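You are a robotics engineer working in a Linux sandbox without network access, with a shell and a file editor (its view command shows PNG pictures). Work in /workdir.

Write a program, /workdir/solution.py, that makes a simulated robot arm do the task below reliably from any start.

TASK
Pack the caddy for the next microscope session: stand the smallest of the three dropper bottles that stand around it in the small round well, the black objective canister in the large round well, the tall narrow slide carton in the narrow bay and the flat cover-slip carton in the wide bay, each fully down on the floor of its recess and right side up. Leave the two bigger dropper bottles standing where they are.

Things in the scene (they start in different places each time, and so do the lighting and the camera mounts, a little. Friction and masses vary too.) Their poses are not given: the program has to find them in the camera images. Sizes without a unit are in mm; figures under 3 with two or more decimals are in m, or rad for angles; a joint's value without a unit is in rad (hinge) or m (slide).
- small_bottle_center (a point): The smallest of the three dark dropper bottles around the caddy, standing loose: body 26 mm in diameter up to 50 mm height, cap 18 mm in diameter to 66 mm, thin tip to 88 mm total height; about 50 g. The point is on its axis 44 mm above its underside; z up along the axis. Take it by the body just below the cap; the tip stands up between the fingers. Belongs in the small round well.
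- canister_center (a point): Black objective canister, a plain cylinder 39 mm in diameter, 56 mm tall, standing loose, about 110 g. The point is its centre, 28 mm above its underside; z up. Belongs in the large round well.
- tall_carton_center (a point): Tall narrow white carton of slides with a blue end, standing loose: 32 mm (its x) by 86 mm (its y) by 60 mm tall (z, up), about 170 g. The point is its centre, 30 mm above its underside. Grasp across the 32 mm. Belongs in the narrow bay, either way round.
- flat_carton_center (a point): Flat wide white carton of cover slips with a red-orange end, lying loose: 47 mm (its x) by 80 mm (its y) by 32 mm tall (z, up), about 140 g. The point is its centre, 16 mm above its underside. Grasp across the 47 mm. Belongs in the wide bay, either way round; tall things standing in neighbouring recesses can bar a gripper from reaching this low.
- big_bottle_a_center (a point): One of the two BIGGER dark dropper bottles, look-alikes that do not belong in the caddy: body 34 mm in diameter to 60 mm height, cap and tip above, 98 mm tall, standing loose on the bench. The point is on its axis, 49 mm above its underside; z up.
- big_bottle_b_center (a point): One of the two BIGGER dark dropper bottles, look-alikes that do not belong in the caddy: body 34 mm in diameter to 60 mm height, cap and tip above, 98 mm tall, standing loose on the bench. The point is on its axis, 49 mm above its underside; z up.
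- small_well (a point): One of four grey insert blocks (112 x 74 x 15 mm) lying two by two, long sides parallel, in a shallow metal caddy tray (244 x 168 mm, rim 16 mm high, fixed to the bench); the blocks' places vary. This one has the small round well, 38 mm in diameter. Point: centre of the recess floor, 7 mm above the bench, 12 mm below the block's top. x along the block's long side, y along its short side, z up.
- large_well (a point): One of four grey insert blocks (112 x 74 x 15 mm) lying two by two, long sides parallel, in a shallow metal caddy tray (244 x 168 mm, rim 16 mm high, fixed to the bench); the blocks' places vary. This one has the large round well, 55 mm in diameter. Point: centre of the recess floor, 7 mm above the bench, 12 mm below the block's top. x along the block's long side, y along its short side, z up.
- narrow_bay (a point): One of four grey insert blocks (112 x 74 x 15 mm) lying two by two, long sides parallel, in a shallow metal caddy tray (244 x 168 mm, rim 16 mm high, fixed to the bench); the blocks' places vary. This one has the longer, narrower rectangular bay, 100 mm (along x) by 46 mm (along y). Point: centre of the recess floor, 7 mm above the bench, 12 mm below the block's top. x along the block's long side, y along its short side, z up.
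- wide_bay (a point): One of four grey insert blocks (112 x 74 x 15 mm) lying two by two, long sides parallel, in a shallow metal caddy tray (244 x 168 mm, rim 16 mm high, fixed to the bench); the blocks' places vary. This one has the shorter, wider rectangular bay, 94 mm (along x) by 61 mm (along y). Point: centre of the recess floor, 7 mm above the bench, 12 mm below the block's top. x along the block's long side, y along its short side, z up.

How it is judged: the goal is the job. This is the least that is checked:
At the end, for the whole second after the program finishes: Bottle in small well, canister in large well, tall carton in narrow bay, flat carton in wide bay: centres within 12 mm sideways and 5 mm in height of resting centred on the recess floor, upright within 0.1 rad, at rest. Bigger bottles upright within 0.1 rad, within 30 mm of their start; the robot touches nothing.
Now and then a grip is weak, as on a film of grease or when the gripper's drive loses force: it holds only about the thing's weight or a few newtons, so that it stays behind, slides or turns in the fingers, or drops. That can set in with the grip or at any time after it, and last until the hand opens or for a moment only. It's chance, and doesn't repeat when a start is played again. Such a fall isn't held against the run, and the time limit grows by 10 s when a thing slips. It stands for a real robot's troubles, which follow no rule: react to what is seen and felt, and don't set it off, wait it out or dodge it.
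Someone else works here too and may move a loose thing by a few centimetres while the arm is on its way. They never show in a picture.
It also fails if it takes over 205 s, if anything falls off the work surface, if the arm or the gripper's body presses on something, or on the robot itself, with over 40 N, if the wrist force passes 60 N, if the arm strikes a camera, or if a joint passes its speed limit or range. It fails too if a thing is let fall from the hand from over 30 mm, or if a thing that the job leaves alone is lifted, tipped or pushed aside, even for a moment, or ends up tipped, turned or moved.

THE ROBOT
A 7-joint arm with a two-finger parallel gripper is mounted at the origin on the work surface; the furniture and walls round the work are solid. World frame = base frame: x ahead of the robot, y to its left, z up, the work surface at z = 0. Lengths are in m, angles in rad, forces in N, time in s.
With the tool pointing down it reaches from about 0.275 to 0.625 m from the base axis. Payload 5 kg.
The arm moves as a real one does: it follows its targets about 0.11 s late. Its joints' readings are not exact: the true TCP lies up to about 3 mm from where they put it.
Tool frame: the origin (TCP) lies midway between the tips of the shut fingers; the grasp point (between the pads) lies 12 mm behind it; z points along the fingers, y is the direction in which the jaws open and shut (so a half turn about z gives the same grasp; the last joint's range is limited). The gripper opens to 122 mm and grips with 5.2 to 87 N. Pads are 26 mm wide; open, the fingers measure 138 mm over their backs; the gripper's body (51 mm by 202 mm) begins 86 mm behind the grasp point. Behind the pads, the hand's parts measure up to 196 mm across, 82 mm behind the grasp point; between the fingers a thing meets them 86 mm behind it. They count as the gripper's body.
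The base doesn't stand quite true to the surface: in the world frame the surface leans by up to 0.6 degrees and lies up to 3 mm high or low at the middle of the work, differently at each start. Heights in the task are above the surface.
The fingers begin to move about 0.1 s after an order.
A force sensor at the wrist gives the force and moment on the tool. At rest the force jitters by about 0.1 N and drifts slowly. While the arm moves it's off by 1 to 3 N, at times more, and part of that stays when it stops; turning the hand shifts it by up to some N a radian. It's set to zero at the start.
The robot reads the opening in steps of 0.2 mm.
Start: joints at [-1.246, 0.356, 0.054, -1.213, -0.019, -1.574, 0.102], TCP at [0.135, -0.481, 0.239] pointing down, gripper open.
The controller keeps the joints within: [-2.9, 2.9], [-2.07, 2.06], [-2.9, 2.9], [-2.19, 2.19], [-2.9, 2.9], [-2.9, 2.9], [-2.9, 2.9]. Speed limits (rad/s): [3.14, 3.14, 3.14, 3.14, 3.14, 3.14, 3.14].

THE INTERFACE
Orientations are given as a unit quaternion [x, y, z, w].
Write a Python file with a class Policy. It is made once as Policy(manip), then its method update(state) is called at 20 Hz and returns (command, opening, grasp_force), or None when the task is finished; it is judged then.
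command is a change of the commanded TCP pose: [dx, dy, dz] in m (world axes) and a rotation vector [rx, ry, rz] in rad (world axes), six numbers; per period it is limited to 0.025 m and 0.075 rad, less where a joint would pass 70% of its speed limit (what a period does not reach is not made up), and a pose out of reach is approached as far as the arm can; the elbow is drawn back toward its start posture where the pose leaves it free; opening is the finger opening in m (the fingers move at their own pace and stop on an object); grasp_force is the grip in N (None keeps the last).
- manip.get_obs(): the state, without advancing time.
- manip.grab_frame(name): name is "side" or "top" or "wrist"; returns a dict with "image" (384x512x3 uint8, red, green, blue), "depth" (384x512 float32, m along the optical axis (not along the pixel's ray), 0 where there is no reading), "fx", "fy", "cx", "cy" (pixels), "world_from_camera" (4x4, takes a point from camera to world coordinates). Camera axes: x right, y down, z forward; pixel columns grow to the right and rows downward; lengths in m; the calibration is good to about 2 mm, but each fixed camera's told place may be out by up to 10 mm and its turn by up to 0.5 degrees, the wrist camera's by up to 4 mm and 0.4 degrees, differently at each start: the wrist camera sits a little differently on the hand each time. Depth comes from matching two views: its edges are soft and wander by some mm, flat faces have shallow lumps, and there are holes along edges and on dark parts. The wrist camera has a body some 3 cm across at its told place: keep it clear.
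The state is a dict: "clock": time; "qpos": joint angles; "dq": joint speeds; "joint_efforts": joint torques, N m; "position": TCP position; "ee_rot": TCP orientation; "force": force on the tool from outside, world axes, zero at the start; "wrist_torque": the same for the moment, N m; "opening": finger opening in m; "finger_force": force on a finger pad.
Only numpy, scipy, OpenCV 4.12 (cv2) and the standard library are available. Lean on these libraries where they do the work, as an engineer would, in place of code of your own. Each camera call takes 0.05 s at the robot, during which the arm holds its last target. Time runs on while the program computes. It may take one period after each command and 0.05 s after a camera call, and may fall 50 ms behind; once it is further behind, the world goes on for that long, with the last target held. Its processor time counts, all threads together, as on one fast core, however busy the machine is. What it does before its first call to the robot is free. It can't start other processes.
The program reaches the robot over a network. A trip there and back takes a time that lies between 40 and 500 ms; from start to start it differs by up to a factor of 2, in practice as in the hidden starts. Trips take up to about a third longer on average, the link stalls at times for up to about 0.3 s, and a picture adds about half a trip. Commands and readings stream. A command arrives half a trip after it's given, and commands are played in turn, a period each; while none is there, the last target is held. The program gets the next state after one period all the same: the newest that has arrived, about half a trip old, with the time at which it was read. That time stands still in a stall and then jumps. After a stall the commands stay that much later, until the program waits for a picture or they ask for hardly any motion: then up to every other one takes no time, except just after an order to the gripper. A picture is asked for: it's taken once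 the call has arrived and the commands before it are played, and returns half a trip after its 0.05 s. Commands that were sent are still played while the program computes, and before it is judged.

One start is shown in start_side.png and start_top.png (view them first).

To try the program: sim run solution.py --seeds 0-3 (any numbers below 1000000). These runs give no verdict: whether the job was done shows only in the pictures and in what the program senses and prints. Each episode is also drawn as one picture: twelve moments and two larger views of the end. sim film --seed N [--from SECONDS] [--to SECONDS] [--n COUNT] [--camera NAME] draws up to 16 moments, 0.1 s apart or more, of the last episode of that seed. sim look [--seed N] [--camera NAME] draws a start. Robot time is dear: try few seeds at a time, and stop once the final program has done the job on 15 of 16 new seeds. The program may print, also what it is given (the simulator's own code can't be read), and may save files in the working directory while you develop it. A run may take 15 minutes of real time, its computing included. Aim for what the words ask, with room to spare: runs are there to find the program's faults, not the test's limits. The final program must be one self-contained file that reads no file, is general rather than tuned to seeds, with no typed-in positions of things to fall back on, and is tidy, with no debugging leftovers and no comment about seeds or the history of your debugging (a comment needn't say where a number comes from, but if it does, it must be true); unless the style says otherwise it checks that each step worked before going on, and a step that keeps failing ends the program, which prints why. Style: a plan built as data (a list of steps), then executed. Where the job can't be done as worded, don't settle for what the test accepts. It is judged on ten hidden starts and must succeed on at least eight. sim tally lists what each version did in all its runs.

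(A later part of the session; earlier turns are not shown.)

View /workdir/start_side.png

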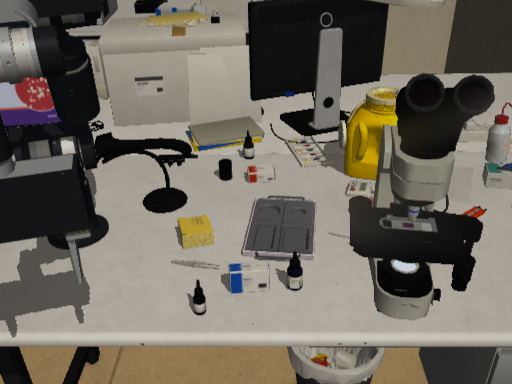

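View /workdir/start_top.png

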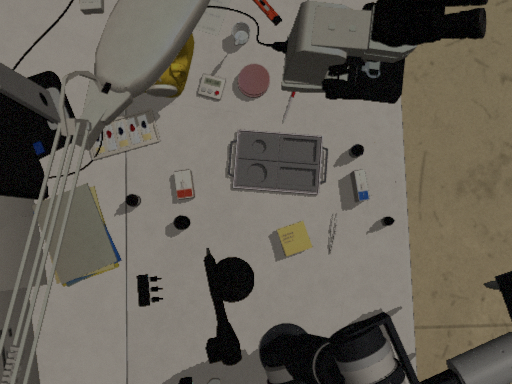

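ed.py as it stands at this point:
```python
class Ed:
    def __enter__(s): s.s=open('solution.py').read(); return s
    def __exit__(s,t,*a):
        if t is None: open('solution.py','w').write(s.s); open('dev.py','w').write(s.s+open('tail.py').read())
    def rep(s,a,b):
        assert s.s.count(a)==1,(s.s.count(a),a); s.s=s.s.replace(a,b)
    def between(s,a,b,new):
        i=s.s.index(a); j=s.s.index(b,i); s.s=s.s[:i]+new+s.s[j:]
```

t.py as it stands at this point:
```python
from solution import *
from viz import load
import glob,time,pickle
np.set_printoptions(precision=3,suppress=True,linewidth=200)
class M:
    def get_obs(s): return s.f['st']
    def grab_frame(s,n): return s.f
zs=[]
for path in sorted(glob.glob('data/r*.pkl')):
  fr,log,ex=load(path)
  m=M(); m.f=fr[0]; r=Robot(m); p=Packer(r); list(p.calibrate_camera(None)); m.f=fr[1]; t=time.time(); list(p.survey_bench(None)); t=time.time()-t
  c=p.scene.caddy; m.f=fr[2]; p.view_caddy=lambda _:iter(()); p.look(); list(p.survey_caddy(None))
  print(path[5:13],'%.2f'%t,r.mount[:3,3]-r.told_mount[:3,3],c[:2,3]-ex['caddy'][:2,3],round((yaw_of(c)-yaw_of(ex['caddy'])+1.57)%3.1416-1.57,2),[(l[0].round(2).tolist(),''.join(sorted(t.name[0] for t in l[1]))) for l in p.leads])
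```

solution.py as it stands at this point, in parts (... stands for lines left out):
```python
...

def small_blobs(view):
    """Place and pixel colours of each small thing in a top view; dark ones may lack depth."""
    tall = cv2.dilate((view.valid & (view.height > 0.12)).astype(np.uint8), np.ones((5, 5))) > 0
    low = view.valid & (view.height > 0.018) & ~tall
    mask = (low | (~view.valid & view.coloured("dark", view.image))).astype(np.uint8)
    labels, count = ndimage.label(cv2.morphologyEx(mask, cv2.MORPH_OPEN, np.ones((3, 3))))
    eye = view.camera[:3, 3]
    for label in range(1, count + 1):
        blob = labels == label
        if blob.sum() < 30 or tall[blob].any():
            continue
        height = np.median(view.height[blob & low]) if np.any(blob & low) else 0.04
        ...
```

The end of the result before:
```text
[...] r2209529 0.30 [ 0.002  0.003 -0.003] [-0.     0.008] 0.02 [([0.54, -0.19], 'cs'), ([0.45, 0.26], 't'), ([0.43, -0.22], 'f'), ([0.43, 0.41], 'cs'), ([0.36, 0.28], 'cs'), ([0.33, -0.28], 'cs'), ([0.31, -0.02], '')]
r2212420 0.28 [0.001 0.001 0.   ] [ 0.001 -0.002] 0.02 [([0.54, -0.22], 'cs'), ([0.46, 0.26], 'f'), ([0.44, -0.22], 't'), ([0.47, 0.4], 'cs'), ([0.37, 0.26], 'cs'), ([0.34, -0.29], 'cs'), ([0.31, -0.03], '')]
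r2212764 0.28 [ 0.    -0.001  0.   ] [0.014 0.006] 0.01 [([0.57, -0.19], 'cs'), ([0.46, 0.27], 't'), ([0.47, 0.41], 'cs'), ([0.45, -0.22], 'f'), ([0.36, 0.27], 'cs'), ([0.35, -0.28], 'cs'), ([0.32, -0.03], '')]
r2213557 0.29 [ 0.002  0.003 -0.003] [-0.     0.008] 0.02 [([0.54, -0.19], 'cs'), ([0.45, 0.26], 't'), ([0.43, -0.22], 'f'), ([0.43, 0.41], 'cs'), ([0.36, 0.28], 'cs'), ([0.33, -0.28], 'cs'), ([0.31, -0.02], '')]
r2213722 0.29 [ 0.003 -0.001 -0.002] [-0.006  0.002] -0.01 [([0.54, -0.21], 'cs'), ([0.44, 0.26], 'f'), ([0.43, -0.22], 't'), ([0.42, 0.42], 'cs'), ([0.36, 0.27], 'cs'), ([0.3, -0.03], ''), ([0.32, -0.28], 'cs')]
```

```bash
cd /workdir; python3 - <<'E'
from ed import Ed
with Ed() as e:
    e.rep('''    tall = cv2.dilate((view.valid & (view.height > 0.12)).astype(np.uint8), np.ones((5, 5))) > 0
    low = view.valid & (view.height > 0.018) & ~tall
''','''    tall = view.valid & (view.height > 0.12)
    low = view.valid & (view.height > 0.018) & ~tall
    near_tall = cv2.dilate(tall.astype(np.uint8), np.ones((13, 13))) > 0
''')
    e.rep('or tall[blob].any()','or near_tall[blob].any()')
E
python3 t.py | awk '{print $1, gsub(/cs/,"")}' | tr '\n' ' '; sed -n '/^class Robot/,/^class Packer/p' solution.py
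```

```bash
cd /workdir; sed -n '/^class Packer/,$p' solution.py
```

```text
r2197485 4 r2198875 4 r2198952 4 r2198962 5 r2199281 4 r2199985 4 r2200042 5 r2202042 4 r2204140 4 r2208792 4 r2209497 4 r2209529 4 r2212420 4 r2212764 4 r2213557 4 r2213722 4 class Robot:
    """Motion and gripper primitives: generators that yield one command per period."""

    def __init__(self, manip):
        self.manip = manip
        self.readings = deque(maxlen=12)
        self.sense(manip.get_obs())
        self.target = self.pose             # where the commands sent so far lead
        self.opening = FULL_OPENING
        self.grip = None                    # opening and finger force on a held thing
        self.posture = np.array(self.state["qpos"])
        self.told_mount = self.mount = None

    def sense(self, state):
        self.state = state
        self.clock = state["clock"]
        self.pose = pose_of(state["position"], Rotation.from_quat(state["ee_rot"]).as_rotvec())
        if not self.readings or self.clock > self.readings[-1][0]:
            self.readings.append((self.clock, self.pose, state["opening"], np.array(state["force"])))

    def command(self, change=np.zeros(6)):
        return change, self.opening, GRIP_FORCE

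    def force(self, count=3):
        return np.median([reading[3] for reading in list(self.readings)[-count:]], axis=0)

    def steady(self, span=0.09):
        """Whether hand and jaws have stood still for the last span seconds."""
        for clock, pose, opening, _ in reversed(self.readings):
            if clock <= self.clock - span:
                return (np.all(separation(pose, self.pose) < (0.0005, 0.004))
                        and abs(opening - self.state["opening"]) < 0.0005)
        return False

    def holds_something(self):
        return self.state["opening"] > self.opening + 0.0015 and self.state["finger_force"] > 0.05

    def watch_grip(self):
        self.grip = self.state["opening"], self.state["finger_force"]

    def grip_changed(self):
        return self.grip is not None and (abs(self.state["opening"] - self.grip[0]) > 0.002
                                          or self.state["finger_force"] < self.grip[1] - WEAKENING)

    def can_reach(self, tool):
        """Whether the arm gets there with its joints clear of their stops and its wrist bent."""
        joints = np.array(self.state["qpos"])
        for pose in interpolate(self.pose, tool, np.minimum(np.arange(1, 13) / 8, 1)):
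            reached, jacobian = forward_kinematics(joints)
            inverse = np.linalg.pinv(jacobian)
            drift = (np.eye(7) - inverse @ jacobian) @ (self.posture - joints)
            joints = joints + inverse @ difference(reached, pose) + 0.2 * drift
            if np.any(np.abs(joints) > JOINT_LIMITS - 0.1) or min(-joints[[3, 5]]) < 0.25:
                return False
        return True

    def stream(self, goal, speed):
        """Commands for a straight move that starts and ends gently."""
        distance = separation(self.target, goal)[0]
        turn = turn_between(self.target, goal)
        duration = max(1.5 * distance / speed, 1.5 * turn / TURN_SPEED,
                       np.sqrt(6 * distance / 0.8), np.sqrt(6 * turn / 4.0))
        t = np.linspace(0, 1, int(duration / PERIOD) + 2)[1:]
        for pose in interpolate(self.target, goal, t * t * (3 - 2 * t)):
            change, self.target = difference(self.target, pose), pose
            yield self.command(change)

    def settle(self, start):
        """Wait for the arm, which began at start, to arrive; readings lag the commands."""
        tolerance = np.minimum((0.003, 0.02), 0.5 * separation(start, self.target) + (0.0005, 0.003))
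        for waited in range(50):
            arrived = np.all(separation(self.pose, self.target) < tolerance)
            if self.steady() and (arrived or waited > 20):
                return
            yield self.command()

    def move(self, *goals, speed):
        """Go through the goals; on a bump or a change of grip, stop and fail."""
        start, rest_force = self.target, self.force(6)

        def commands():
            for goal in goals:
                yield from self.stream(goal, speed)
            yield from self.settle(start)

        for command in commands():
            yield command
            push = np.linalg.norm(self.force() - rest_force)
            if push > BUMP_FORCE and np.linalg.norm(self.force()) > np.linalg.norm(rest_force):
                yield from self.yield_to_bump(push, rest_force)
            if self.grip_changed():
                yield from self.settle(start)
                raise Slip("the grip gave way")

    def yield_to_bump(self, push, rest_force):
        """Return to where the contact began, and fail."""
        onset = next((pose for _, pose, _, force in reversed(self.readings)
                      if np.linalg.norm(force - rest_force) < BUMP_FORCE / 3), self.readings[0][1])
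        yield from self.stream(onset, FREE_SPEED)
        for _ in range(20):
            yield self.command()
        raise Bump(push, onset)

    def jaws(self, opening):
        """Drive the jaws to an opening, or until they stop on something."""
        before, self.opening, self.grip = self.state["opening"], opening, None
        for _ in range(50):
            yield self.command()
            now = self.state["opening"]
            if abs(now - opening) < 0.0015 or (abs(now - before) > 0.002 and self.steady(0.2)):
                return

    def grab(self, camera):
        frame = self.manip.grab_frame(camera)
        self.sense(self.manip.get_obs())
        velocity = forward_kinematics(self.state["qpos"])[1] @ self.state["dq"]
        if np.linalg.norm(velocity[:3]) < 0.005 and np.linalg.norm(velocity[3:]) < 0.03:
            self.target = self.pose         # all commands have been played by now
        return frame


# ---------------------------------------------------------------------------- perception

class View:
    """A depth picture as world points, with their heights above the bench."""

    def __init__(self, frame, camera):
        self.image, self.depth, self.camera = frame["image"], frame["depth"], camera
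        self.focal = np.array([frame["fx"], frame["fy"]])
        self.principal = np.array([frame["cx"], frame["cy"]])
        rows, columns = np.indices(self.depth.shape)
        self.rays = np.dstack([(columns - frame["cx"]) / frame["fx"],
                               (rows - frame["cy"]) / frame["fy"], np.ones_like(self.depth)])
        self.points = to_world(camera, self.rays * self.depth[..., None])
        self.valid = self.depth > 0
        kernel = np.ones((3, 3), np.uint8)
        nearest = cv2.erode(np.where(self.valid, self.depth, np.float32(9)), kernel)
        self.sharp = self.valid & (cv2.dilate(self.depth, kernel) - nearest < 0.05 * self.depth)
        # Tops and tips, without the stray readings that trail from edges and among holes.
        self.foremost = (self.valid & (self.depth - nearest < 0.01 * self.depth)
                         & (cv2.blur(self.valid.astype(np.float32), (3, 3)) > 0.7))
        self.tool = self.hand = self.plane = self.height = self.bench_grey = None

    def hide_hand(self, tool, opening):
        self.tool = tool
        x, y, z = np.moveaxis(to_local(tool, self.points), -1, 0)
        body = (z < 0.012 - FINGER_LENGTH) & (np.abs(x) < 0.05) & (np.abs(y) < 0.12)
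        fingers = ((z < 0.004) & (np.abs(x) < PAD_HALF_WIDTH + 0.004)
                   & (np.abs(np.abs(y) - opening / 2 - 0.009) < 0.011))
        hand = (self.valid & (body | fingers)).astype(np.uint8)
        self.hand = cv2.dilate(hand, np.ones((5, 5))) > 0
        self.valid &= ~self.hand
        self.sharp &= self.valid
        self.foremost &= cv2.dilate(hand, np.ones((15, 15))) == 0

    def find_bench(self, noise):
        points = self.points[::3, ::3][self.sharp[::3, ::3]]
        points = points[within_reach(points, 0.1) & (np.abs(points[:, 2]) < 0.012 + 3 * noise)]
        if len(points) < 300:
            raise StepFailed("the bench is not in view")
        design = np.c_[points[:, :2], np.ones(len(points))]
        self.plane = np.array([0, 0, np.percentile(points[:, 2], 30)])
        for band in np.array([4, 3, 2, 1.5, 1.5]) * noise:
            near = np.abs(points[:, 2] - design @ self.plane) < band
            self.plane = np.linalg.lstsq(design[near], points[near, 2], rcond=None)[0]
        self.height = self.points[..., 2] - self.bench(self.points)
        self.bench_grey = np.median(self.image[self.sharp & (np.abs(self.height) < noise)][::20])

    def bench(self, points):
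        """The bench's z under the given points."""
        return points[..., :2] @ self.plane[:2] + self.plane[2]

    def project(self, points):
        local = to_local(self.camera, points)
        return local[:, :2] / np.maximum(local[:, 2:], 1e-3) * self.focal + self.principal, local[:, 2]

    def sample(self, picture, grid, height):
        """A per-pixel quantity, read where a grid of (x, y) at some height above the bench appears."""
        places = grid.reshape(-1, 2)
        pixels = self.project(np.c_[places, self.bench(places) + height])[0].astype(np.float32)
        return cv2.remap(cv2.medianBlur(picture.astype(np.float32), 3), pixels.reshape(grid.shape),
                         None, cv2.INTER_LINEAR, borderValue=-1)

    def sees_through(self, points):
        """Which of the points lie in space that the picture shows to be empty."""
        pixels, depth = self.project(points)
        pixels = np.round(pixels).astype(int)
        inside = np.all((pixels >= 0) & (pixels < self.depth.shape[::-1]), axis=1)
        columns, rows = np.where(inside[:, None], pixels, 0).T
        seen = cv2.erode(cv2.medianBlur(self.depth * self.valid, 3), np.ones((5, 5)))
        return inside & (seen[rows, columns] > depth + 0.005)

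    def silhouette(self, shape, pose):
        mask = np.zeros(self.depth.shape, np.uint8)
        for part in shape.parts:
            pixels = self.project(to_world(pose, part.outline))[0]
            cv2.fillConvexPoly(mask, cv2.convexHull(np.round(pixels).astype(np.int32)), 1)
        return (cv2.erode(mask, np.ones((5, 5))) > 0) & self.valid

    def shows_whole(self, shape, pose, share=0.7):
        """Whether most of the shape is inside the picture and clear of the hand."""
        pixels = np.round(self.project(to_world(pose, shape.outline))[0]).astype(int)
        inside = np.all((pixels >= 0) & (pixels < self.depth.shape[::-1]), axis=1)
        return np.sum(~self.hand[tuple(pixels[inside].T[::-1])]) > share * len(pixels)

    def coloured(self, colour, pixels):
        red, green, blue = np.moveaxis(pixels.astype(np.float32), -1, 0)
        if colour == "red":
            return red > 1.4 * np.maximum(green, blue) + 12
        if colour == "blue":
            return blue > 1.3 * red + 15
        return np.maximum(np.maximum(red, green), blue) < 0.62 * self.bench_grey

    def has_colour(self, colour, pixels):
        """Whether the pixels are largely dark, or have a patch of red or blue."""
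        return self.coloured(colour, pixels).sum() > (0.4 if colour == "dark" else 0.04) * len(pixels)

    def match(self, shape, pose):
        """The share of the shape's outline in which the picture shows its surface."""
        points = self.points[self.silhouette(shape, pose)]
        if len(points) < 100:
            return 0.0
        return np.mean(np.abs(shape.distance(pose, points)) < 0.0025)


def camera_shift(view, tool, opening):
    """How far the wrist camera is from its told place, judged by its view of the open hand."""
    x, y, z = np.moveaxis(to_local(tool, view.points), -1, 0)
    face = view.sharp & (z < -BODY_EDGE - 0.007) & (np.abs(y) < 0.04)
    if face.sum() < 1000:
        raise StepFailed("the hand is not in the wrist camera's view")
    face_x = np.median(x[face])
    pads = (view.sharp & (np.abs(z + 0.028) < 0.016) & (np.abs(np.abs(y) - opening / 2) < 0.009)
            & (np.abs(x - face_x + BODY_HALF_SIZE[0]) < 0.006))
    middle = (np.median(y[pads & (y < 0)]) + np.median(y[pads & (y > 0)])) / 2

    # The ray along the body's outline meets its face at the lower edge.
    columns = np.flatnonzero(face.sum(0) > 30)
    rows = np.argmax((view.valid & (z < -FINGER_LENGTH + 0.012))[:, columns], axis=0)
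    edge = np.median(to_local(tool, view.points[rows, columns]), axis=0)
    eye = to_local(tool, view.camera[:3, 3])
    edge_z = eye[2] + (edge[2] - eye[2]) * (face_x - eye[0]) / (edge[0] - eye[0])
    return np.array([BODY_HALF_SIZE[0] - face_x, -middle, -BODY_EDGE - edge_z])


def fit(shape, start, points, free=range(6), axes=np.eye(3)):
    """Fit the shape to the points, varying the free ones of x, y, z and the turns about them."""
    points, free = points[::len(points) // 400 + 1], list(free)
    centre = shape.centre(start)

    def moved(values):
        change = np.zeros(6)
        change[free] = values
        return (pose_of(centre + axes @ change[:3] * 0.001, axes @ change[3:] * 0.03)
                @ pose_of(-centre) @ start)

    def residuals(values):
        return np.r_[1000 * shape.distance(moved(values), points), 0.02 * values]

    values = np.zeros(len(free))
    for loss, scale in (("soft_l1", 2.0), ("cauchy", 1.0)):
        values = least_squares(residuals, values, loss=loss, f_scale=scale, max_nfev=20,
                               ftol=1e-3, xtol=1e-3).x
    return moved(values)


def straightened(shape, pose):
    """The upright pose with the same centre and heading."""
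    return yawed(yaw_of(pose), shape.centre(pose) - shape.middle)


def resting_poses(shape, points):
    """Rough poses in which the shape might account for the points, upright first."""
    top = np.percentile(points[:, 2], 99)
    centre, _, angle = rectangle(points[points[:, 2] > top - 0.012])
    yield yawed(angle + np.pi / 2, (*centre, top - shape.size[2]))
    centre, _, angle = rectangle(points)
    quarter = np.pi / 2
    if shape.round:
        turns = [(0, sign * lean, 0) for lean in (quarter, 0.5) for sign in (1, -1)]
        turns = [pose_of(rotvec=turn) for turn in turns]
    else:
        turns = [yawed(quarter) @ pose_of(rotvec=(0, lean, 0)) for lean in (quarter, 0.5, -0.5)]
        turns.append(pose_of(rotvec=(0, quarter, 0)) @ yawed(quarter))
    for turn in turns:
        pose = yawed(angle) @ turn
        yield pose_of(np.r_[centre - shape.centre(pose)[:2], top - shape.span(pose)[1]]) @ pose


def find_recesses(view, centre):
    """Centre, sides and direction of each hollow among the block tops around centre."""
    cell, reach = 0.0005, 0.17
    steps = np.arange(-reach, reach, cell)
    grid = np.stack(np.meshgrid(steps, steps), -1) + centre
    level = BLOCK_TOP - 0.003
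    height = view.sample(np.where(view.valid, view.height, -1), grid, level)
    disc = cv2.getStructuringElement(cv2.MORPH_ELLIPSE, (15, 15))
    labels, count = ndimage.label(cv2.morphologyEx((height < level).astype(np.uint8),
                                                   cv2.MORPH_OPEN, disc))
    recesses = []
    for label in range(1, count + 1):
        inside = labels == label
        if inside.sum() > 2000 and abs(np.median(height[inside]) - RECESS_FLOOR) < 0.003:
            variances, directions = np.linalg.eigh(np.cov(grid[inside].T))
            sides = np.sqrt(12 * variances[::-1])
            if sides[0] < 1.25 * sides[1]:
                sides *= np.sqrt(16 / 12)       # a disc, not a rectangle
            recesses.append((grid[inside].mean(0), sides, np.arctan2(*directions[::-1, 1])))
    return recesses


def small_blobs(view):
    """Place and pixel colours of each small thing in a top view; dark ones may lack depth."""
    tall = view.valid & (view.height > 0.12)
    low = view.valid & (view.height > 0.018) & ~tall
    near_tall = cv2.dilate(tall.astype(np.uint8), np.ones((13, 13))) > 0
    mask = (low | (~view.valid & view.coloured("dark", view.image))).astype(np.uint8)
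    labels, count = ndimage.label(cv2.morphologyEx(mask, cv2.MORPH_OPEN, np.ones((3, 3))))
    eye = view.camera[:3, 3]
    for label in range(1, count + 1):
        blob = labels == label
        if blob.sum() < 30 or near_tall[blob].any():
            continue
        height = np.median(view.height[blob & low]) if np.any(blob & low) else 0.04
        rays = view.rays[blob] @ view.camera[:3, :3].T
        points = eye + rays * (view.bench(eye) + height - eye[2]) / rays[:, 2:]
        centre, sides, _ = rectangle(points)
        if sides[0] < 0.125:
            yield centre, view.image[blob]


def find_caddy(view):
    """The caddy's rough pose: where a top view is most like a low plateau of its size."""
    cell = 0.004
    steps = np.arange(-REACH[1] - 0.2, REACH[1] + 0.2, cell)
    grid = np.stack(np.meshgrid(steps, steps), -1)
    height = view.sample(np.where(view.valid, view.height, 1), grid, BLOCK_TOP / 2)
    plateau = np.where(height < 0.028, np.clip(height / 0.012, 0, 1), 0).astype(np.float32)
    local = np.stack(np.meshgrid(*[np.arange(-50, 51) * cell] * 2), -1)
    best = (0.35, None)
    for angle in np.arange(0, np.pi, np.radians(5)):
        excess = (np.abs(local @ yawed(angle)[:2, :2]) - CADDY_SIZE / 2).max(-1)
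        inside, around = excess < 0, (excess > 0.005) & (excess < 0.035)
        contrast = cv2.filter2D(plateau, -1, inside / inside.sum() - around / around.sum())
        peak = np.unravel_index(np.argmax(contrast * within_reach(grid)), contrast.shape)
        if contrast[peak] > best[0]:
            best = (contrast[peak], yawed(angle, (*grid[peak], 0)))
    return best[1]


class Scene:
    """What is known of the bench, the caddy and the obstacles."""

    def __init__(self):
        self.obstacles = np.empty((0, 3))
        self.caddy_points = np.empty((0, 3))
        self.caddy = None           # pose of its middle, on the bench
        self.recess = {}            # thing -> its pose when packed
        self.pose = {}              # thing -> where it was last seen
        self.unseen = []            # poses of stand-ins
        self.subject = None         # the thing being handled, which is no obstacle
        self.view = None            # the latest one

    def over_caddy(self, points, margin=0.006, handles=True):
        if not self.recess:
            return np.zeros(points.shape[:-1], bool)
        half = CADDY_SIZE / 2 + (HANDLE_LENGTH * handles, 0) + margin
        return np.all(np.abs(to_local(self.caddy, points)[..., :2]) < half, axis=-1)

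    def standing_points(self, view, mask):
        """Those of the masked points of a view that are neither bench nor caddy."""
        mask = mask & (view.height > 0.007)
        points, height = view.points[mask], view.height[mask]
        return points[(height > BLOCK_TOP + 0.005) | ~self.over_caddy(points)]

    def absorb(self, view):
        """Renew the obstacles that the view covers. In the caddy there are only known things."""
        self.view = view
        fresh = voxel_means(self.standing_points(view, view.foremost), 0.005, least=3)
        points = np.vstack([self.obstacles[~view.sees_through(self.obstacles)], fresh])
        self.obstacles = voxel_means(points[~self.over_caddy(points, 0, handles=False)], 0.005)
        self.unseen = [pose for pose in self.unseen if not view.shows_whole(STAND_IN, pose, 0.99)]

    def solid_points(self, caddy=True):
        """Obstacles, the known things other than the one being handled, and the caddy."""
        things = [to_world(pose, thing.shape.skin) for thing, pose in self.pose.items()
                  if thing is not self.subject]
        stand_ins = [to_world(pose, STAND_IN.skin) for pose in self.unseen]
        return np.vstack([self.obstacles, *things, *stand_ins] + [self.caddy_points] * caddy)

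    def single_out(self, thing, pose):
        """Note where a thing is, and stop counting it as an obstacle."""
        self.subject, self.pose[thing] = thing, pose
        self.unseen = [other for other in self.unseen if separation(other, pose)[0] > 0.045]
        self.obstacles = self.obstacles[thing.shape.distance(pose, self.obstacles) > 0.01]

    def loose_points(self, thing):
        """The latest view's standing points, less those that clearly belong to something else."""
        view = self.view
        brightest, dimmest = view.image.max(2), view.image.min(2)
        foreign = (brightest - dimmest > 0.4 * brightest + 15) & ~view.coloured(thing.colour, view.image)
        points = self.standing_points(view, view.sharp & ~foreign)
        for other, pose in self.pose.items():
            if other is not thing and view.match(other.shape, pose) > 0.6:
                points = points[other.shape.distance(pose, points) > 0.004]
        return points

    def recognise(self, thing, any_way_up=True):
        """The thing's pose in the latest view, or None."""
        view, shape, points = self.view, thing.shape, self.loose_points(thing)
        points = points[within_reach(points, 0.08)]
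        groups = [points[group] for group in clusters(points, 0.004, 120)]
        groups = [group for group in groups if np.max(group[:, 2] - view.bench(group)) < 0.125
                  and rectangle(group)[1][0] < np.linalg.norm(shape.size) + 0.015]
        if thing in self.pose:
            groups.sort(key=lambda group: np.linalg.norm(group.mean(0) - self.pose[thing][:3, 3]))
        guesses = [list(resting_poses(shape, group)) for group in groups]
        for choice in [slice(0, 1), slice(1, None)][:1 + any_way_up]:
            for group, starts in zip(groups, guesses):
                fits = [fit(shape, start, group) for start in starts[choice]
                        if self.supported(shape, start, 0.012)]
                score, pose = max(((self.score(shape, pose, group), pose) for pose in fits),
                                  key=lambda scored: scored[0], default=(0, None))
                if score > 0.7 and self.plausible(thing, pose) \
                        and not self.bigger_bottle(shape, group, score):
                    return self.refined(thing, pose, group)
        return None

    def plausible(self, thing, pose):
        view, shape = self.view, thing.shape
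        return (view.has_colour(thing.colour, view.image[view.silhouette(shape, pose)])
                and view.shows_whole(shape, pose) and self.supported(shape, pose, 0.004))

    def score(self, shape, pose, points):
        explained = np.mean(np.abs(shape.distance(pose, points)) < 0.003)
        return explained * self.view.match(shape, pose)

    def supported(self, shape, pose, tolerance):
        """Whether the pose rests on the bench or, near the caddy, on some part of that."""
        height = shape.span(pose)[0] - self.view.bench(pose[:3, 3])
        highest = BLOCK_TOP if self.over_caddy(shape.centre(pose), 0.03) else 0
        return -tolerance < height < highest + tolerance

    def bigger_bottle(self, shape, points, score):
        if shape is not SMALL_BOTTLE:
            return False
        rival = fit(BIG_BOTTLE, next(resting_poses(BIG_BOTTLE, points)), points, (0, 1, 2))
        return self.score(BIG_BOTTLE, rival, points) > score

    def refined(self, thing, pose, points):
        """Settle which way up it is, take a slight tilt for noise, and level a round thing's y axis."""
        shape = thing.shape
        if shape is not SMALL_BOTTLE and self.wrong_way_up(thing, pose):
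            pose = shape.upturned(pose)
        if shape.round:
            lean = lean_of(pose)
            pose = pose_of(pose[:3, 3], lean) @ yawed(np.arctan2(-lean[0], lean[1]))
        if tilt_of(pose) < (0.1 if shape is SMALL_BOTTLE else 0.05):
            pose = straightened(shape, pose)
            if shape.round:
                return fit(shape, pose_of(pose[:3, 3]), points, (0, 1, 2))
            top = points[np.abs(points[:, 2] - shape.span(pose)[1]) < 0.003]
            centre, sides, angle = rectangle(top)
            if np.abs(sides - shape.size[1::-1]).max() < 0.006:
                return yawed(angle + np.pi / 2, (*centre, pose[2, 3]))
        return pose

    def wrong_way_up(self, thing, pose):
        """For a shape that fits either way up: whether the pose has its top at the bottom."""
        shape = thing.shape
        if abs(pose[2, 2]) > 0.5:
            return pose[2, 2] < 0
        if shape.round:
            # The canister's ends look alike. Keep to the last choice; after a fall, take it to
            # have tipped forward, toward where the hand stopped.
            last = self.pose.get(thing, pose)
            upward = last[:3, 2] if abs(last[2, 2]) < 0.5 else last[:3, 3] - shape.centre(pose)
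            return pose[:2, 2] @ upward[:2] < 0
        # A carton on its side shows a bar code, its darkest print, near its underside.
        view = self.view
        grey = view.image.max(2).astype(np.float32)
        contrast = cv2.blur(grey, (7, 7)) / (cv2.morphologyEx(grey, cv2.MORPH_CLOSE, np.ones((17, 17))) + 1)
        face = view.silhouette(shape, pose) & (view.points[..., 2] > shape.centre(pose)[2])
        face &= cv2.erode(view.silhouette(shape, pose).astype(np.uint8), np.ones((3, 3))) > 0
        darkest = view.points[face][np.argsort(contrast[face])[:20]]
        return np.median(to_local(pose, darkest)[:, 2]) > shape.size[2] / 2

    def track_held(self, thing, hold, opening):
        """The pose of a thing between the jaws, which may have slid or turned; None if gone."""
        view, shape = self.view, thing.shape
        tool, points = view.tool, self.loose_points(thing)
        expected = tool @ hold
        points = points[(np.abs(to_local(tool, points)[:, 1]) < shape.size[0] / 2 + opening / 2)
                        & (shape.distance(expected, points) < 0.04)]
        if len(points) < 100:
            return None
        best, best_match = None, 0.75
        for turn, drop in product((0, 0.4, -0.4), (0, 0.015, 0.03)):
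            start = raised(tool @ pose_of(rotvec=(0, turn, 0)) @ hold, -drop)
            pose = fit(shape, start, points, (0, 2, 4), tool[:3, :3])
            if separation(pose, expected)[1] < (0.06 if shape.round else 0.02):
                start = pose_of(shape.centre(pose) - shape.centre(expected)) @ expected
                pose = fit(shape, start, points, (0, 2), tool[:3, :3])
            match = view.match(shape, pose)
            if match > best_match and separation(pose, expected)[1] < 0.9:
                best, best_match = pose, match
            if best_match > 0.95:
                break
        return best

    def gap_below(self, shape, pose):
        """How far a shape would fall from this pose."""
        bottom = shape.span(pose)[0]
        points = self.solid_points()
        points = points[points[:, 2] < shape.centre(pose)[2]]
        drops = np.arange(0, max(bottom - self.view.bench(pose[:3, 3]), 0) + 0.001, 0.001)
        for drop in drops:
            if shape.distance(raised(pose, -drop), points).min(initial=1) < 0.0005:
                return drop
        return drops[-1]

    def clearance(self, tool, hand, load=None, caddy=True):
        """Least distance from the hand, the wrist and the load (shape, hold) to anything else."""
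        points = self.solid_points(caddy)
        local = to_local(tool, points)
        points = points[local[:, 0] ** 2 + local[:, 1] ** 2 < 0.17 ** 2]
        wrist = backed_off(tool, WRIST_LENGTH)[:3, 3]
        left = np.array([-wrist[1], wrist[0], 0]) / np.hypot(*wrist[:2])
        gap = np.linalg.norm(points - wrist - 0.075 * left, axis=1).min(initial=1) - 0.055
        for shape, hold in [(hand, np.eye(4))] + ([load] if load else []):
            pose = tool @ hold
            gap = min(gap, shape.distance(pose, points).min(initial=1),
                      shape.span(pose)[0] - self.view.bench(tool[:3, 3]))
        return gap


# ---------------------------------------------------------------------------- the steps

class Packer:
```

```text
class Packer:
    """The plan's actions: generators of commands that raise StepFailed if they don't work."""

    def __init__(self, robot):
        self.robot, self.scene = robot, Scene()
        self.leads = []             # (place, things it might be) of small things in the top view
        self.free_spots = []        # where things stood on the bench before they were taken
        self.hold = None            # pose of the held thing in the tool frame
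        self.held = None
        self.goal = None            # the pose it is being brought to

    # ---- seeing

    def hand(self, opening=None):
        return hand_shape(self.robot.opening if opening is None else opening,
                          self.robot.mount[:3, 3])

    def look(self):
        robot = self.robot
        frame = robot.grab("wrist")
        tool = frame["world_from_camera"] @ np.linalg.inv(robot.told_mount)
        view = View(frame, tool @ robot.mount)
        view.hide_hand(tool, robot.state["opening"])
        view.find_bench(noise=0.0012)
        self.scene.absorb(view)

    def spot(self, thing):
        """Look for the thing from here, and note any other that is seen for the first time."""
        self.look()
        scene = self.scene
        for other in THINGS:
            if other is not thing and other not in scene.pose:
                pose = scene.recognise(other, any_way_up=False)
                if pose is not None:
                    scene.pose[other] = pose
        pose = scene.recognise(thing)
        if pose is not None:
            scene.single_out(thing, pose)
        self.leads = [(place, things) for place, things in self.leads
                      if all(np.linalg.norm(place - known[:2, 3]) > 0.04 for known in scene.pose.values())]
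        return pose

    def look_from_top(self):
        frame = self.robot.grab("top")
        view = View(frame, frame["world_from_camera"])
        view.find_bench(noise=0.003)
        return view

    def renew_leads(self, view):
        """Note the small things around the caddy in a top view."""
        centre = self.scene.caddy[:2, 3]
        self.leads = [(place, {thing for thing in THINGS if view.has_colour(thing.colour, pixels)})
                      for place, pixels in small_blobs(view)
                      if within_reach(place, 0.005) and np.linalg.norm(place - centre) < SEARCH_RADIUS]

    def check_hold(self, thing):
        """Measure how the thing sits in the fingers."""
        robot, shape, before = self.robot, thing.shape, self.hold
        self.look()
        pose = self.scene.track_held(thing, before, robot.state["opening"])
        if pose is None or not robot.holds_something():
            raise StepFailed("the thing is no longer in the fingers")
        robot.watch_grip()
        self.scene.single_out(thing, pose)
        self.hold = np.linalg.inv(self.scene.view.tool) @ pose
        slide, turn = shape.centre(self.hold) - shape.centre(before), separation(before, self.hold)[1]
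        if abs(slide[0]) < 0.003 and turn < 0.01:
            self.hold[0, 3] = before[0, 3]      # the view from above, before the grasp, was better
        return np.linalg.norm(slide), turn

    # ---- moving

    def load(self):
        return (self.held.shape, self.hold) if self.held else None

    def travel(self, goal):
        """Go to the goal by the lowest and shortest route that is clear."""
        robot, hand, load = self.robot, self.hand(), self.load()
        start = robot.target
        heights = start[2, 3], goal[2, 3]
        course = goal[:2, 3] - start[:2, 3]
        aside = np.r_[-course[1], course[0], 0] / max(np.linalg.norm(course), 1e-6)
        routes = [(0.0, [goal])]
        for rise, detour in product((0, 0.015, 0.03, 0.05, 0.075, 0.11), (0, 0.05, -0.05, 0.1, -0.1)):
            level = max(heights) + rise
            route = [raised(start, level - heights[0]), raised(goal, level - heights[1]), goal]
            if detour:
                route.insert(1, pose_of(detour * aside) @ interpolate(*route[:2], [0.5])[0])
            if not detour or within_reach(route[1][:3, 3], -0.02):
                routes.append((0.001 + 2 * rise + abs(detour), route))

        wanted = 0.012 if load else 0.02
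        ends = [self.scene.clearance(pose, hand, load) for pose in (start, goal)]
        best, best_gap = None, 0.003
        for _, route in sorted(routes, key=lambda entry: entry[0]):
            gap = wanted
            for pose in self.waypoints(start, route):
                # Close to either end the route can't be clearer than that end is.
                excuse = max(wanted - end_gap if separation(pose, end)[0] < 0.015 else 0
                             for end, end_gap in zip((start, goal), ends))
                gap = min(gap, self.scene.clearance(pose, hand, load) + max(excuse, 0) + 0.001)
                if gap <= best_gap:
                    break
            if gap > best_gap:
                best, best_gap = route, gap
            if gap >= wanted:
                break
        if best is None:
            raise StepFailed("no clear route")
        yield from robot.move(*best, speed=CARRY_SPEED if load else FREE_SPEED)

    @staticmethod
    def waypoints(start, route):
        for a, b in zip([start] + route, route):
            count = int((separation(a, b)[0] + 0.08 * turn_between(a, b)) / 0.012)
            yield from interpolate(a, b, np.arange(1, count + 1) / max(count, 1))

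    def best_of(self, options):
        """The first reachable one of (cost, tool pose, ...) options, cheapest first."""
        for option in sorted(options, key=lambda option: option[0]):
            if self.robot.can_reach(option[1]):
                return option[1:]
        raise StepFailed("the hand has no room or reach there")

    def hover_over(self, place, yaw=None):
        """Take the open hand to where its camera has a good view of a place."""
        robot = self.robot
        widths = np.linspace(robot.opening, FULL_OPENING, 4)
        if min(self.scene.clearance(robot.target, self.hand(width)) for width in widths) < 0.008:
            rise = max(LOOK_HEIGHT - robot.target[2, 3], 0)
            yield from robot.move(raised(robot.target, rise), speed=CARRY_SPEED)
        robot.opening = FULL_OPENING
        hand, options = self.hand(), []
        outward = place[:2] / np.linalg.norm(place[:2])
        yaw = 0.5 * np.arctan2(outward[1], outward[0]) if yaw is None else yaw
        for back, turn, rise in product((0.02, 0.05, -0.01, 0.09), (0, 0.5, -0.5), (0, 0.04)):
            tool = yawed(yaw + turn, (*(place[:2] - back * outward), LOOK_HEIGHT + rise)) @ DOWN
            lack = max(0.03 - self.scene.clearance(tool, hand), 0)
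            if lack < 0.02:
                options.append((10 * lack + abs(back - 0.02) + 0.1 * abs(turn) + rise, tool))
        yield from self.travel(self.best_of(options)[0])

    def choose_grasp(self, thing, pose, pitches, lined_up=False):
        """Tool pose, opening and gripped width, with the fingers at one of the pitches to the axis."""
        shape, pitched = thing.shape, any(pitches)
        if shape.round:
            spins = np.arange(24) * np.pi / 12
        else:
            spins = np.arange(4) * np.pi / 2 if pitched else (np.pi / 2, -np.pi / 2)
        options = []
        for spin, pitch, height in product(spins, pitches, (0.029, 0.038) if pitched else [thing.grip_height]):
            width = shape.size[0] if abs(np.sin(spin)) > 0.5 else shape.size[1]
            grip = yawed(spin, (0, 0, height)) @ pose_of(rotvec=(0, pitch, 0)) @ DOWN
            if pitched:
                grip = backed_off(grip, -0.012)     # the pads, not the tips, go to the axis
            tool = pose @ grip
            if tilt_of(tool @ DOWN) > MAX_TOOL_TILT or (pitched and abs(tool[2, 1]) > 0.3):
                continue
            turn = turn_between(self.robot.target, tool)
            twist = abs(tool_coordinates(tool)[3] - np.arctan2(tool[1, 3], tool[0, 3]))
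            awkward = 0.003 * turn + 0.002 * twist + 0.02 * (abs(tool[2, 1]) + abs(pitch)) + 0.3 * height
            if lined_up and turn < 0.12:
                awkward -= 0.008
            for play in (0.035, 0.02, 0.012, 0.006):
                opening = min(width + 2 * play, FULL_OPENING)
                hand = self.hand(opening)
                for rise in (0, 0.004, 0.008):
                    option = raised(tool, rise)
                    gap = self.scene.clearance(option, hand)
                    if gap > 0.0025:
                        cost = awkward + 2 * rise - min(gap, play, 0.015) - 0.1 * play
                        options.append((cost, option, opening, width))
                        break
        return self.best_of(options)

    def can_grasp(self, thing, pose, pitches):
        try:
            self.choose_grasp(thing, pose, pitches)
        except StepFailed:
            return False
        return True

    def take(self, thing, pitches):
        """Close in on the thing, looking again at each stage in case it was moved, and grip it."""
        robot, scene, shape = self.robot, self.scene, thing.shape
        for looks in range(4):
            tool, opening, width = self.choose_grasp(thing, scene.pose[thing], pitches, looks > 0)
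            depth = -to_local(tool, to_world(scene.pose[thing], shape.outline))[:, 2].min()
            above = backed_off(tool, depth + 0.018)
            robot.opening = opening
            if np.all(separation(robot.target, above) < (0.007, 0.1)):
                break
            yield from self.travel(above)
            if self.spot(thing) is None:
                raise StepFailed("lost sight of the thing")
        else:
            raise StepFailed("could not line up with the thing")
        if abs(robot.state["opening"] - opening) > 0.004:
            yield from robot.jaws(opening)
        yield from robot.move(above, tool, speed=NEAR_SPEED)

        self.look()
        pose = scene.pose[thing]
        scene.single_out(thing, pose)
        if scene.view.match(shape, pose) < 0.5:
            raise StepFailed("the thing is not between the jaws")
        yield from robot.jaws(width - 0.008)
        if abs(robot.state["opening"] - width) > 0.004:
            raise StepFailed(f"the jaws stopped at {1000 * robot.state['opening']:.0f} mm")
        robot.watch_grip()
        if tilt_of(pose) < 0.05 and not scene.over_caddy(pose[:3, 3], 0.02):
            self.free_spots.append(pose[:3, 3])

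        # The jaws have centred the thing and squared it up.
        hold = np.linalg.inv(robot.pose) @ pose
        square = np.linalg.inv(tool) @ pose
        self.held = thing
        self.hold = pose_of(shape.centre(hold) * (1, 0, 1) - shape.centre(square)) @ square

    def placing(self, goals):
        """The best tool pose for putting the held thing at one of the goals, and that goal."""
        hand, options = self.hand(self.robot.state["opening"] + 0.02), []
        for goal in goals:
            tool = goal @ np.linalg.inv(self.hold)
            on_bench = not self.scene.over_caddy(goal[:3, 3])
            gap = min(self.scene.clearance(tool, hand, caddy=on_bench), 0.015)
            if gap > 0.002 and tilt_of(tool @ DOWN) < MAX_TOOL_TILT + 0.2:
                cost = (0.003 * turn_between(self.robot.target, tool) - gap
                        + 0.02 * separation(self.robot.target, tool)[0])
                options.append((cost, tool, goal))
        return self.best_of(options)

    def bring_over(self, thing, goals, height):
        """Carry the held thing until it is seen to hang at a height right over a goal."""
        robot, scene = self.robot, self.scene
        tool, self.goal = self.placing(goals)
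        for _ in range(6):
            above = raised(self.goal @ np.linalg.inv(self.hold), height)
            if separation(raised(tool, height), above)[1] > 0.4:
                raise StepFailed("the thing has turned in the fingers")
            if np.all(separation(robot.target, above) < (0.004, 0.03)):
                return
            try:
                yield from self.travel(above)
            except (Slip, Bump) as trouble:
                print(f"{robot.clock:.1f} s: while carrying the {thing.name}, {trouble}")
            slide, _ = self.check_hold(thing)
            if slide > 0.006 and scene.gap_below(thing.shape, scene.pose[thing]) < 0.004:
                raise StepFailed("the thing has slid down through the fingers")
        raise StepFailed("the thing keeps shifting in the fingers")

    def lower_and_release(self, thing, floor):
        """Lower the thing onto a floor this high above the bench, let go and back away."""
        robot = self.robot
        bench = self.scene.view.bench(self.goal[:3, 3])
        goal = raised(self.goal, bench + floor - thing.shape.span(self.goal)[0])
        tool = goal @ np.linalg.inv(self.hold)
        try:
            yield from robot.move(raised(tool, robot.target[2, 3] - tool[2, 3]), raised(tool, 0.0008),
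                                  speed=LOWER_SPEED)
        except Bump as bump:
            if bump.pose[2, 3] > tool[2, 3] + 0.003:
                raise
        self.scene.pose[thing] = goal
        yield from self.release(thing)

    def release(self, thing):
        """Open the jaws a little and draw the fingers back until they are clear of the thing."""
        robot = self.robot
        self.held = None
        yield from robot.jaws(min(max(robot.state["opening"], thing.shape.size[0]) + 0.018, FULL_OPENING))
        outline = to_world(self.scene.pose[thing], thing.shape.outline)
        depth = -to_local(robot.target, outline)[:, 2].min()
        yield from robot.move(backed_off(robot.target, max(depth, 0) + 0.02), speed=CARRY_SPEED)

    def vacant_spots(self, shape):
        """Spots where things stood before and that are free now, nearest first."""
        scene = self.scene
        room = np.linalg.norm(shape.size) / 2 + 0.005
        taken = scene.solid_points()
        taken = taken[taken[:, 2] > scene.view.bench(taken) + 0.012, :2]
        spots = [spot for spot in self.free_spots if np.linalg.norm(taken - spot[:2], axis=1).min() > room]
        return sorted(spots, key=lambda spot: np.linalg.norm(spot - self.robot.pose[:3, 3]))

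    def put_on_bench(self, thing, goals):
        """Put the held thing down in one of the goal poses, and find it there."""
        yield from self.bring_over(thing, goals, BLOCK_TOP + CARRY_GAP)
        yield from self.lower_and_release(thing, 0.0)
        yield from self.search(thing)

    def lay_within_reach(self, thing):
        """Move a lying thing to where the hand has room to take it at a slant."""
        shape = thing.shape
        yield from self.take(thing, ACROSS)
        yield from self.lift(thing)
        lying = self.scene.pose[thing]
        upmost = lying[:3, np.argmax(np.abs(lying[2, :3]))]
        level = Rotation.align_vectors([(0, 0, np.sign(upmost[2]))], [upmost])[0]
        lying = pose_of(rotvec=level.as_rotvec()) @ lying
        goals = []
        for spot in self.vacant_spots(shape):
            for turn in np.arange(8) * np.pi / 4:
                goal = yawed(turn) @ lying
                shift = np.r_[spot[:2] - shape.centre(goal)[:2], spot[2] - shape.span(goal)[0]]
                goals.append(pose_of(shift) @ goal)
            # Only headings with feasible neighbours, so that a little error does not matter.
            feasible = np.array([self.can_grasp(thing, goal, SLANTED[:2]) for goal in goals])
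            goals = [goal for goal, fine in zip(goals, feasible & np.roll(feasible, 1) & np.roll(feasible, -1)) if fine]
            if goals:
                break
        yield from self.put_on_bench(thing, goals)

    def seating_fault(self, thing):
        """What keeps the thing, as last seen, from counting as packed; None if nothing does."""
        pose = self.scene.pose[thing]
        offset = np.linalg.norm(thing.shape.centre(pose)[:2] - self.scene.recess[thing][:2, 3])
        height = pose[2, 3] - self.scene.view.bench(pose[:3, 3]) - RECESS_FLOOR
        if offset > 0.009 or abs(height) > 0.0035 or tilt_of(pose) > 0.06:
            return (f"the thing sits {1000 * offset:.0f} mm aside, {1000 * height:.0f} mm high "
                    f"and tilted by {tilt_of(pose):.2f} rad")
        return None

    # ---- actions

    def calibrate_camera(self, _):
        robot = self.robot
        yield robot.command()
        frame = robot.grab("wrist")
        camera = frame["world_from_camera"]
        shift = camera_shift(View(frame, camera), robot.pose, robot.state["opening"])
        if not np.linalg.norm(shift) < 0.01:
            raise StepFailed("the hand is not where the wrist camera should see it")
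        robot.told_mount = np.linalg.inv(robot.pose) @ camera
        robot.mount = pose_of(shift) @ robot.told_mount

    def survey_bench(self, _):
        """Note the obstacles and the caddy's rough place."""
        yield self.robot.command()
        scene, view = self.scene, self.look_from_top()
        scene.caddy = find_caddy(view)
        if scene.caddy is None:
            raise StepFailed("the top camera does not show the caddy")
        self.renew_leads(view)

        solid = (view.valid & (view.height > 0.025)
                 & (cv2.morphologyEx(view.depth, cv2.MORPH_GRADIENT, np.ones((3, 3))) < 0.04))
        points = np.c_[view.points[solid][:, :2], view.height[solid]]
        tcp = self.robot.pose[:2, 3]
        along = np.clip(points[:, :2] @ tcp / (tcp @ tcp), 0, 1)
        arm = (np.linalg.norm(points[:, :2] - np.outer(along, tcp), axis=1) < 0.17) & (points[:, 2] > 0.1)
        scene.obstacles = voxel_means(points[within_reach(points, 0.25) & ~arm], 0.01)
        view.plane = np.zeros(3)        # the wrist camera will measure the bench better
        scene.view = view

    def view_caddy(self, _):
        caddy = self.scene.caddy
        across = caddy[:2, 1] * np.sign(caddy[:2, 1] @ caddy[:2, 3])
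        yield from self.hover_over(caddy[:2, 3] - 0.055 * across, np.arctan2(across[1], across[0]))
        self.look()

    def survey_caddy(self, _):
        """Measure the four recesses."""
        scene = self.scene
        yield from self.view_caddy(None)
        view = scene.view
        found = find_recesses(view, scene.caddy[:2, 3])
        recesses = {}
        for thing in THINGS:
            matches = [entry for entry in found if np.abs(entry[1] - thing.recess).max() < 0.006]
            if len(matches) != 1:
                raise StepFailed(f"the recess for the {thing.name} is not to be seen")
            recesses[thing] = matches[0]
        angle = np.angle(sum(np.exp(2j * entry[2]) for thing, entry in recesses.items()
                             if not thing.shape.round)) / 2
        middle = np.mean([entry[0] for entry in recesses.values()], axis=0)
        scene.caddy = yawed(angle, (*middle, view.bench(middle)))
        scene.recess = {thing: yawed(angle + np.pi / 2, (*centre, view.bench(centre) + RECESS_FLOOR))
                        for thing, (centre, _, _) in recesses.items()}
        caddy = view.sharp & (view.height > 0.004) & scene.over_caddy(view.points)
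        scene.caddy_points = voxel_means(view.points[caddy], 0.006)
        scene.obstacles = scene.obstacles[~scene.over_caddy(scene.obstacles)]
        self.leads = [lead for lead in self.leads if not scene.over_caddy(np.r_[lead[0], 0], handles=False)]
        scene.unseen = [pose_of((*place, view.bench(place))) for place, things in self.leads
                        if any(thing.shape.round for thing in things)]

    def find(self, thing):
        """Locate the thing. Returns whether it is packed already, having dropped into its recess."""
        yield from self.search(thing)
        return self.seating_fault(thing) is None

    def search(self, thing):
        """Look where the thing was last seen, then wherever the top camera shows its like."""
        scene = self.scene
        scene.subject = None
        if thing in scene.pose:
            yield from self.hover_over(thing.shape.centre(scene.pose[thing]))
            if self.spot(thing) is not None:
                return
            self.renew_leads(self.look_from_top())
        known = [pose[:2, 3] for other, pose in scene.pose.items() if other is not thing]
        places = [place for place, things in self.leads if thing in things
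                  and all(np.linalg.norm(place - other) > 0.03 for other in known)]
        for place in sorted(places, key=lambda place: np.linalg.norm(place - scene.caddy[:2, 3]))[:4]:
            try:
                yield from self.hover_over(place)
            except StepFailed:
                continue
            if self.spot(thing) is not None:
                return
        self.renew_leads(self.look_from_top())
        raise StepFailed("the thing is nowhere to be seen")

    def stand_up(self, thing):
        """If the thing has fallen over, take it at a slant and stand it on the bench."""
        if tilt_of(self.scene.pose[thing]) < 0.7:
            return
        if not self.can_grasp(thing, self.scene.pose[thing], SLANTED):
            yield from self.lay_within_reach(thing)
        yield from self.take(thing, SLANTED)
        yield from self.lift(thing)
        yield from self.put_on_bench(thing, [yawed(turn, spot) for spot in self.vacant_spots(thing.shape)
                                             for turn in np.arange(12) * np.pi / 6])
        if tilt_of(self.scene.pose[thing]) > 0.1:
            raise StepFailed("the thing did not stay standing")

    def grasp(self, thing):
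        yield from self.take(thing, ALONG)

    def lift(self, thing):
        bottom = thing.shape.span(self.scene.pose[thing])[0]
        height = max(self.scene.caddy[2, 3] + BLOCK_TOP - bottom, 0) + CARRY_GAP
        yield from self.robot.move(raised(self.robot.target, height), speed=NEAR_SPEED)
        slide, turn = self.check_hold(thing)
        if slide > 0.008 or turn > 0.25:
            raise StepFailed(f"the thing slid {1000 * slide:.0f} mm and turned {turn:.2f} rad")
        if self.robot.state["finger_force"] < GRIP_FORCE - WEAKENING:
            raise StepFailed("the grip is weak")

    def carry(self, thing):
        spins = np.arange(24) * np.pi / 12 if thing.shape.round else (0, np.pi)
        yield from self.bring_over(thing, [self.scene.recess[thing] @ yawed(spin) for spin in spins],
                                   BLOCK_TOP - RECESS_FLOOR + CARRY_GAP)

    def set_down(self, thing):
        yield from self.lower_and_release(thing, RECESS_FLOOR)

    def check_seated(self, thing):
        self.look()
        yield from self.confirm(thing)

    def confirm(self, thing):
        """Check in the latest view that the thing stands on the floor of its recess."""
        pose = self.scene.recognise(thing)
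        yield self.robot.command()
        if pose is None:
            raise StepFailed("the thing is not to be seen in its recess")
        self.scene.pose[thing], self.scene.subject = pose, None
        if fault := self.seating_fault(thing):
            raise StepFailed(fault)

    def free_hand(self, thing):
        """After a failure: put down whatever is still in the fingers, and back away."""
        robot, scene = self.robot, self.scene
        if self.held:
            try:
                self.check_hold(thing)
            except StepFailed:
                fallen = scene.recognise(thing)
                scene.pose[thing] = robot.pose @ self.hold if fallen is None else fallen
            robot.grip = None
            if robot.holds_something():
                gap = scene.gap_below(thing.shape, scene.pose[thing])
                with suppress(Bump):
                    yield from robot.move(raised(robot.target, -gap), speed=LOWER_SPEED / 2)
        if self.held or (thing in scene.pose and separation(robot.pose, scene.pose[thing])[0] < 0.12):
            with suppress(Bump):
                yield from self.release(thing)


class Policy:
    def __init__(self, manip):
        self.robot = Robot(manip)
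        self.packer = Packer(self.robot)
        self.commands = self.execute(PLAN)

    def update(self, state):
        self.robot.sense(state)
        return next(self.commands, None)

    def execute(self, plan):
        """Do the first step that is not done yet, until none is left."""
        done, failures = set(), Counter()
        while step := next((step for step in plan if step not in done), None):
            packing = {Step(action, step.thing) for action in PACKING}
            try:
                already_packed = yield from getattr(self.packer, step.action)(step.thing)
                done |= packing if already_packed else {step}
            except StepFailed as reason:
                print(f"{self.robot.clock:.1f} s: {step} failed: {reason}")
                failures[step] += 1
                if step.thing:
                    done -= packing | set(FINAL_CHECK)
                    yield from self.packer.free_hand(step.thing)
                if failures[step] == MAX_FAILURES:
                    print(f"Giving up: {step} has failed {MAX_FAILURES} times, last because {reason}.")
                    return
        print(f"{self.robot.clock:.1f} s: the caddy is packed.")
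```

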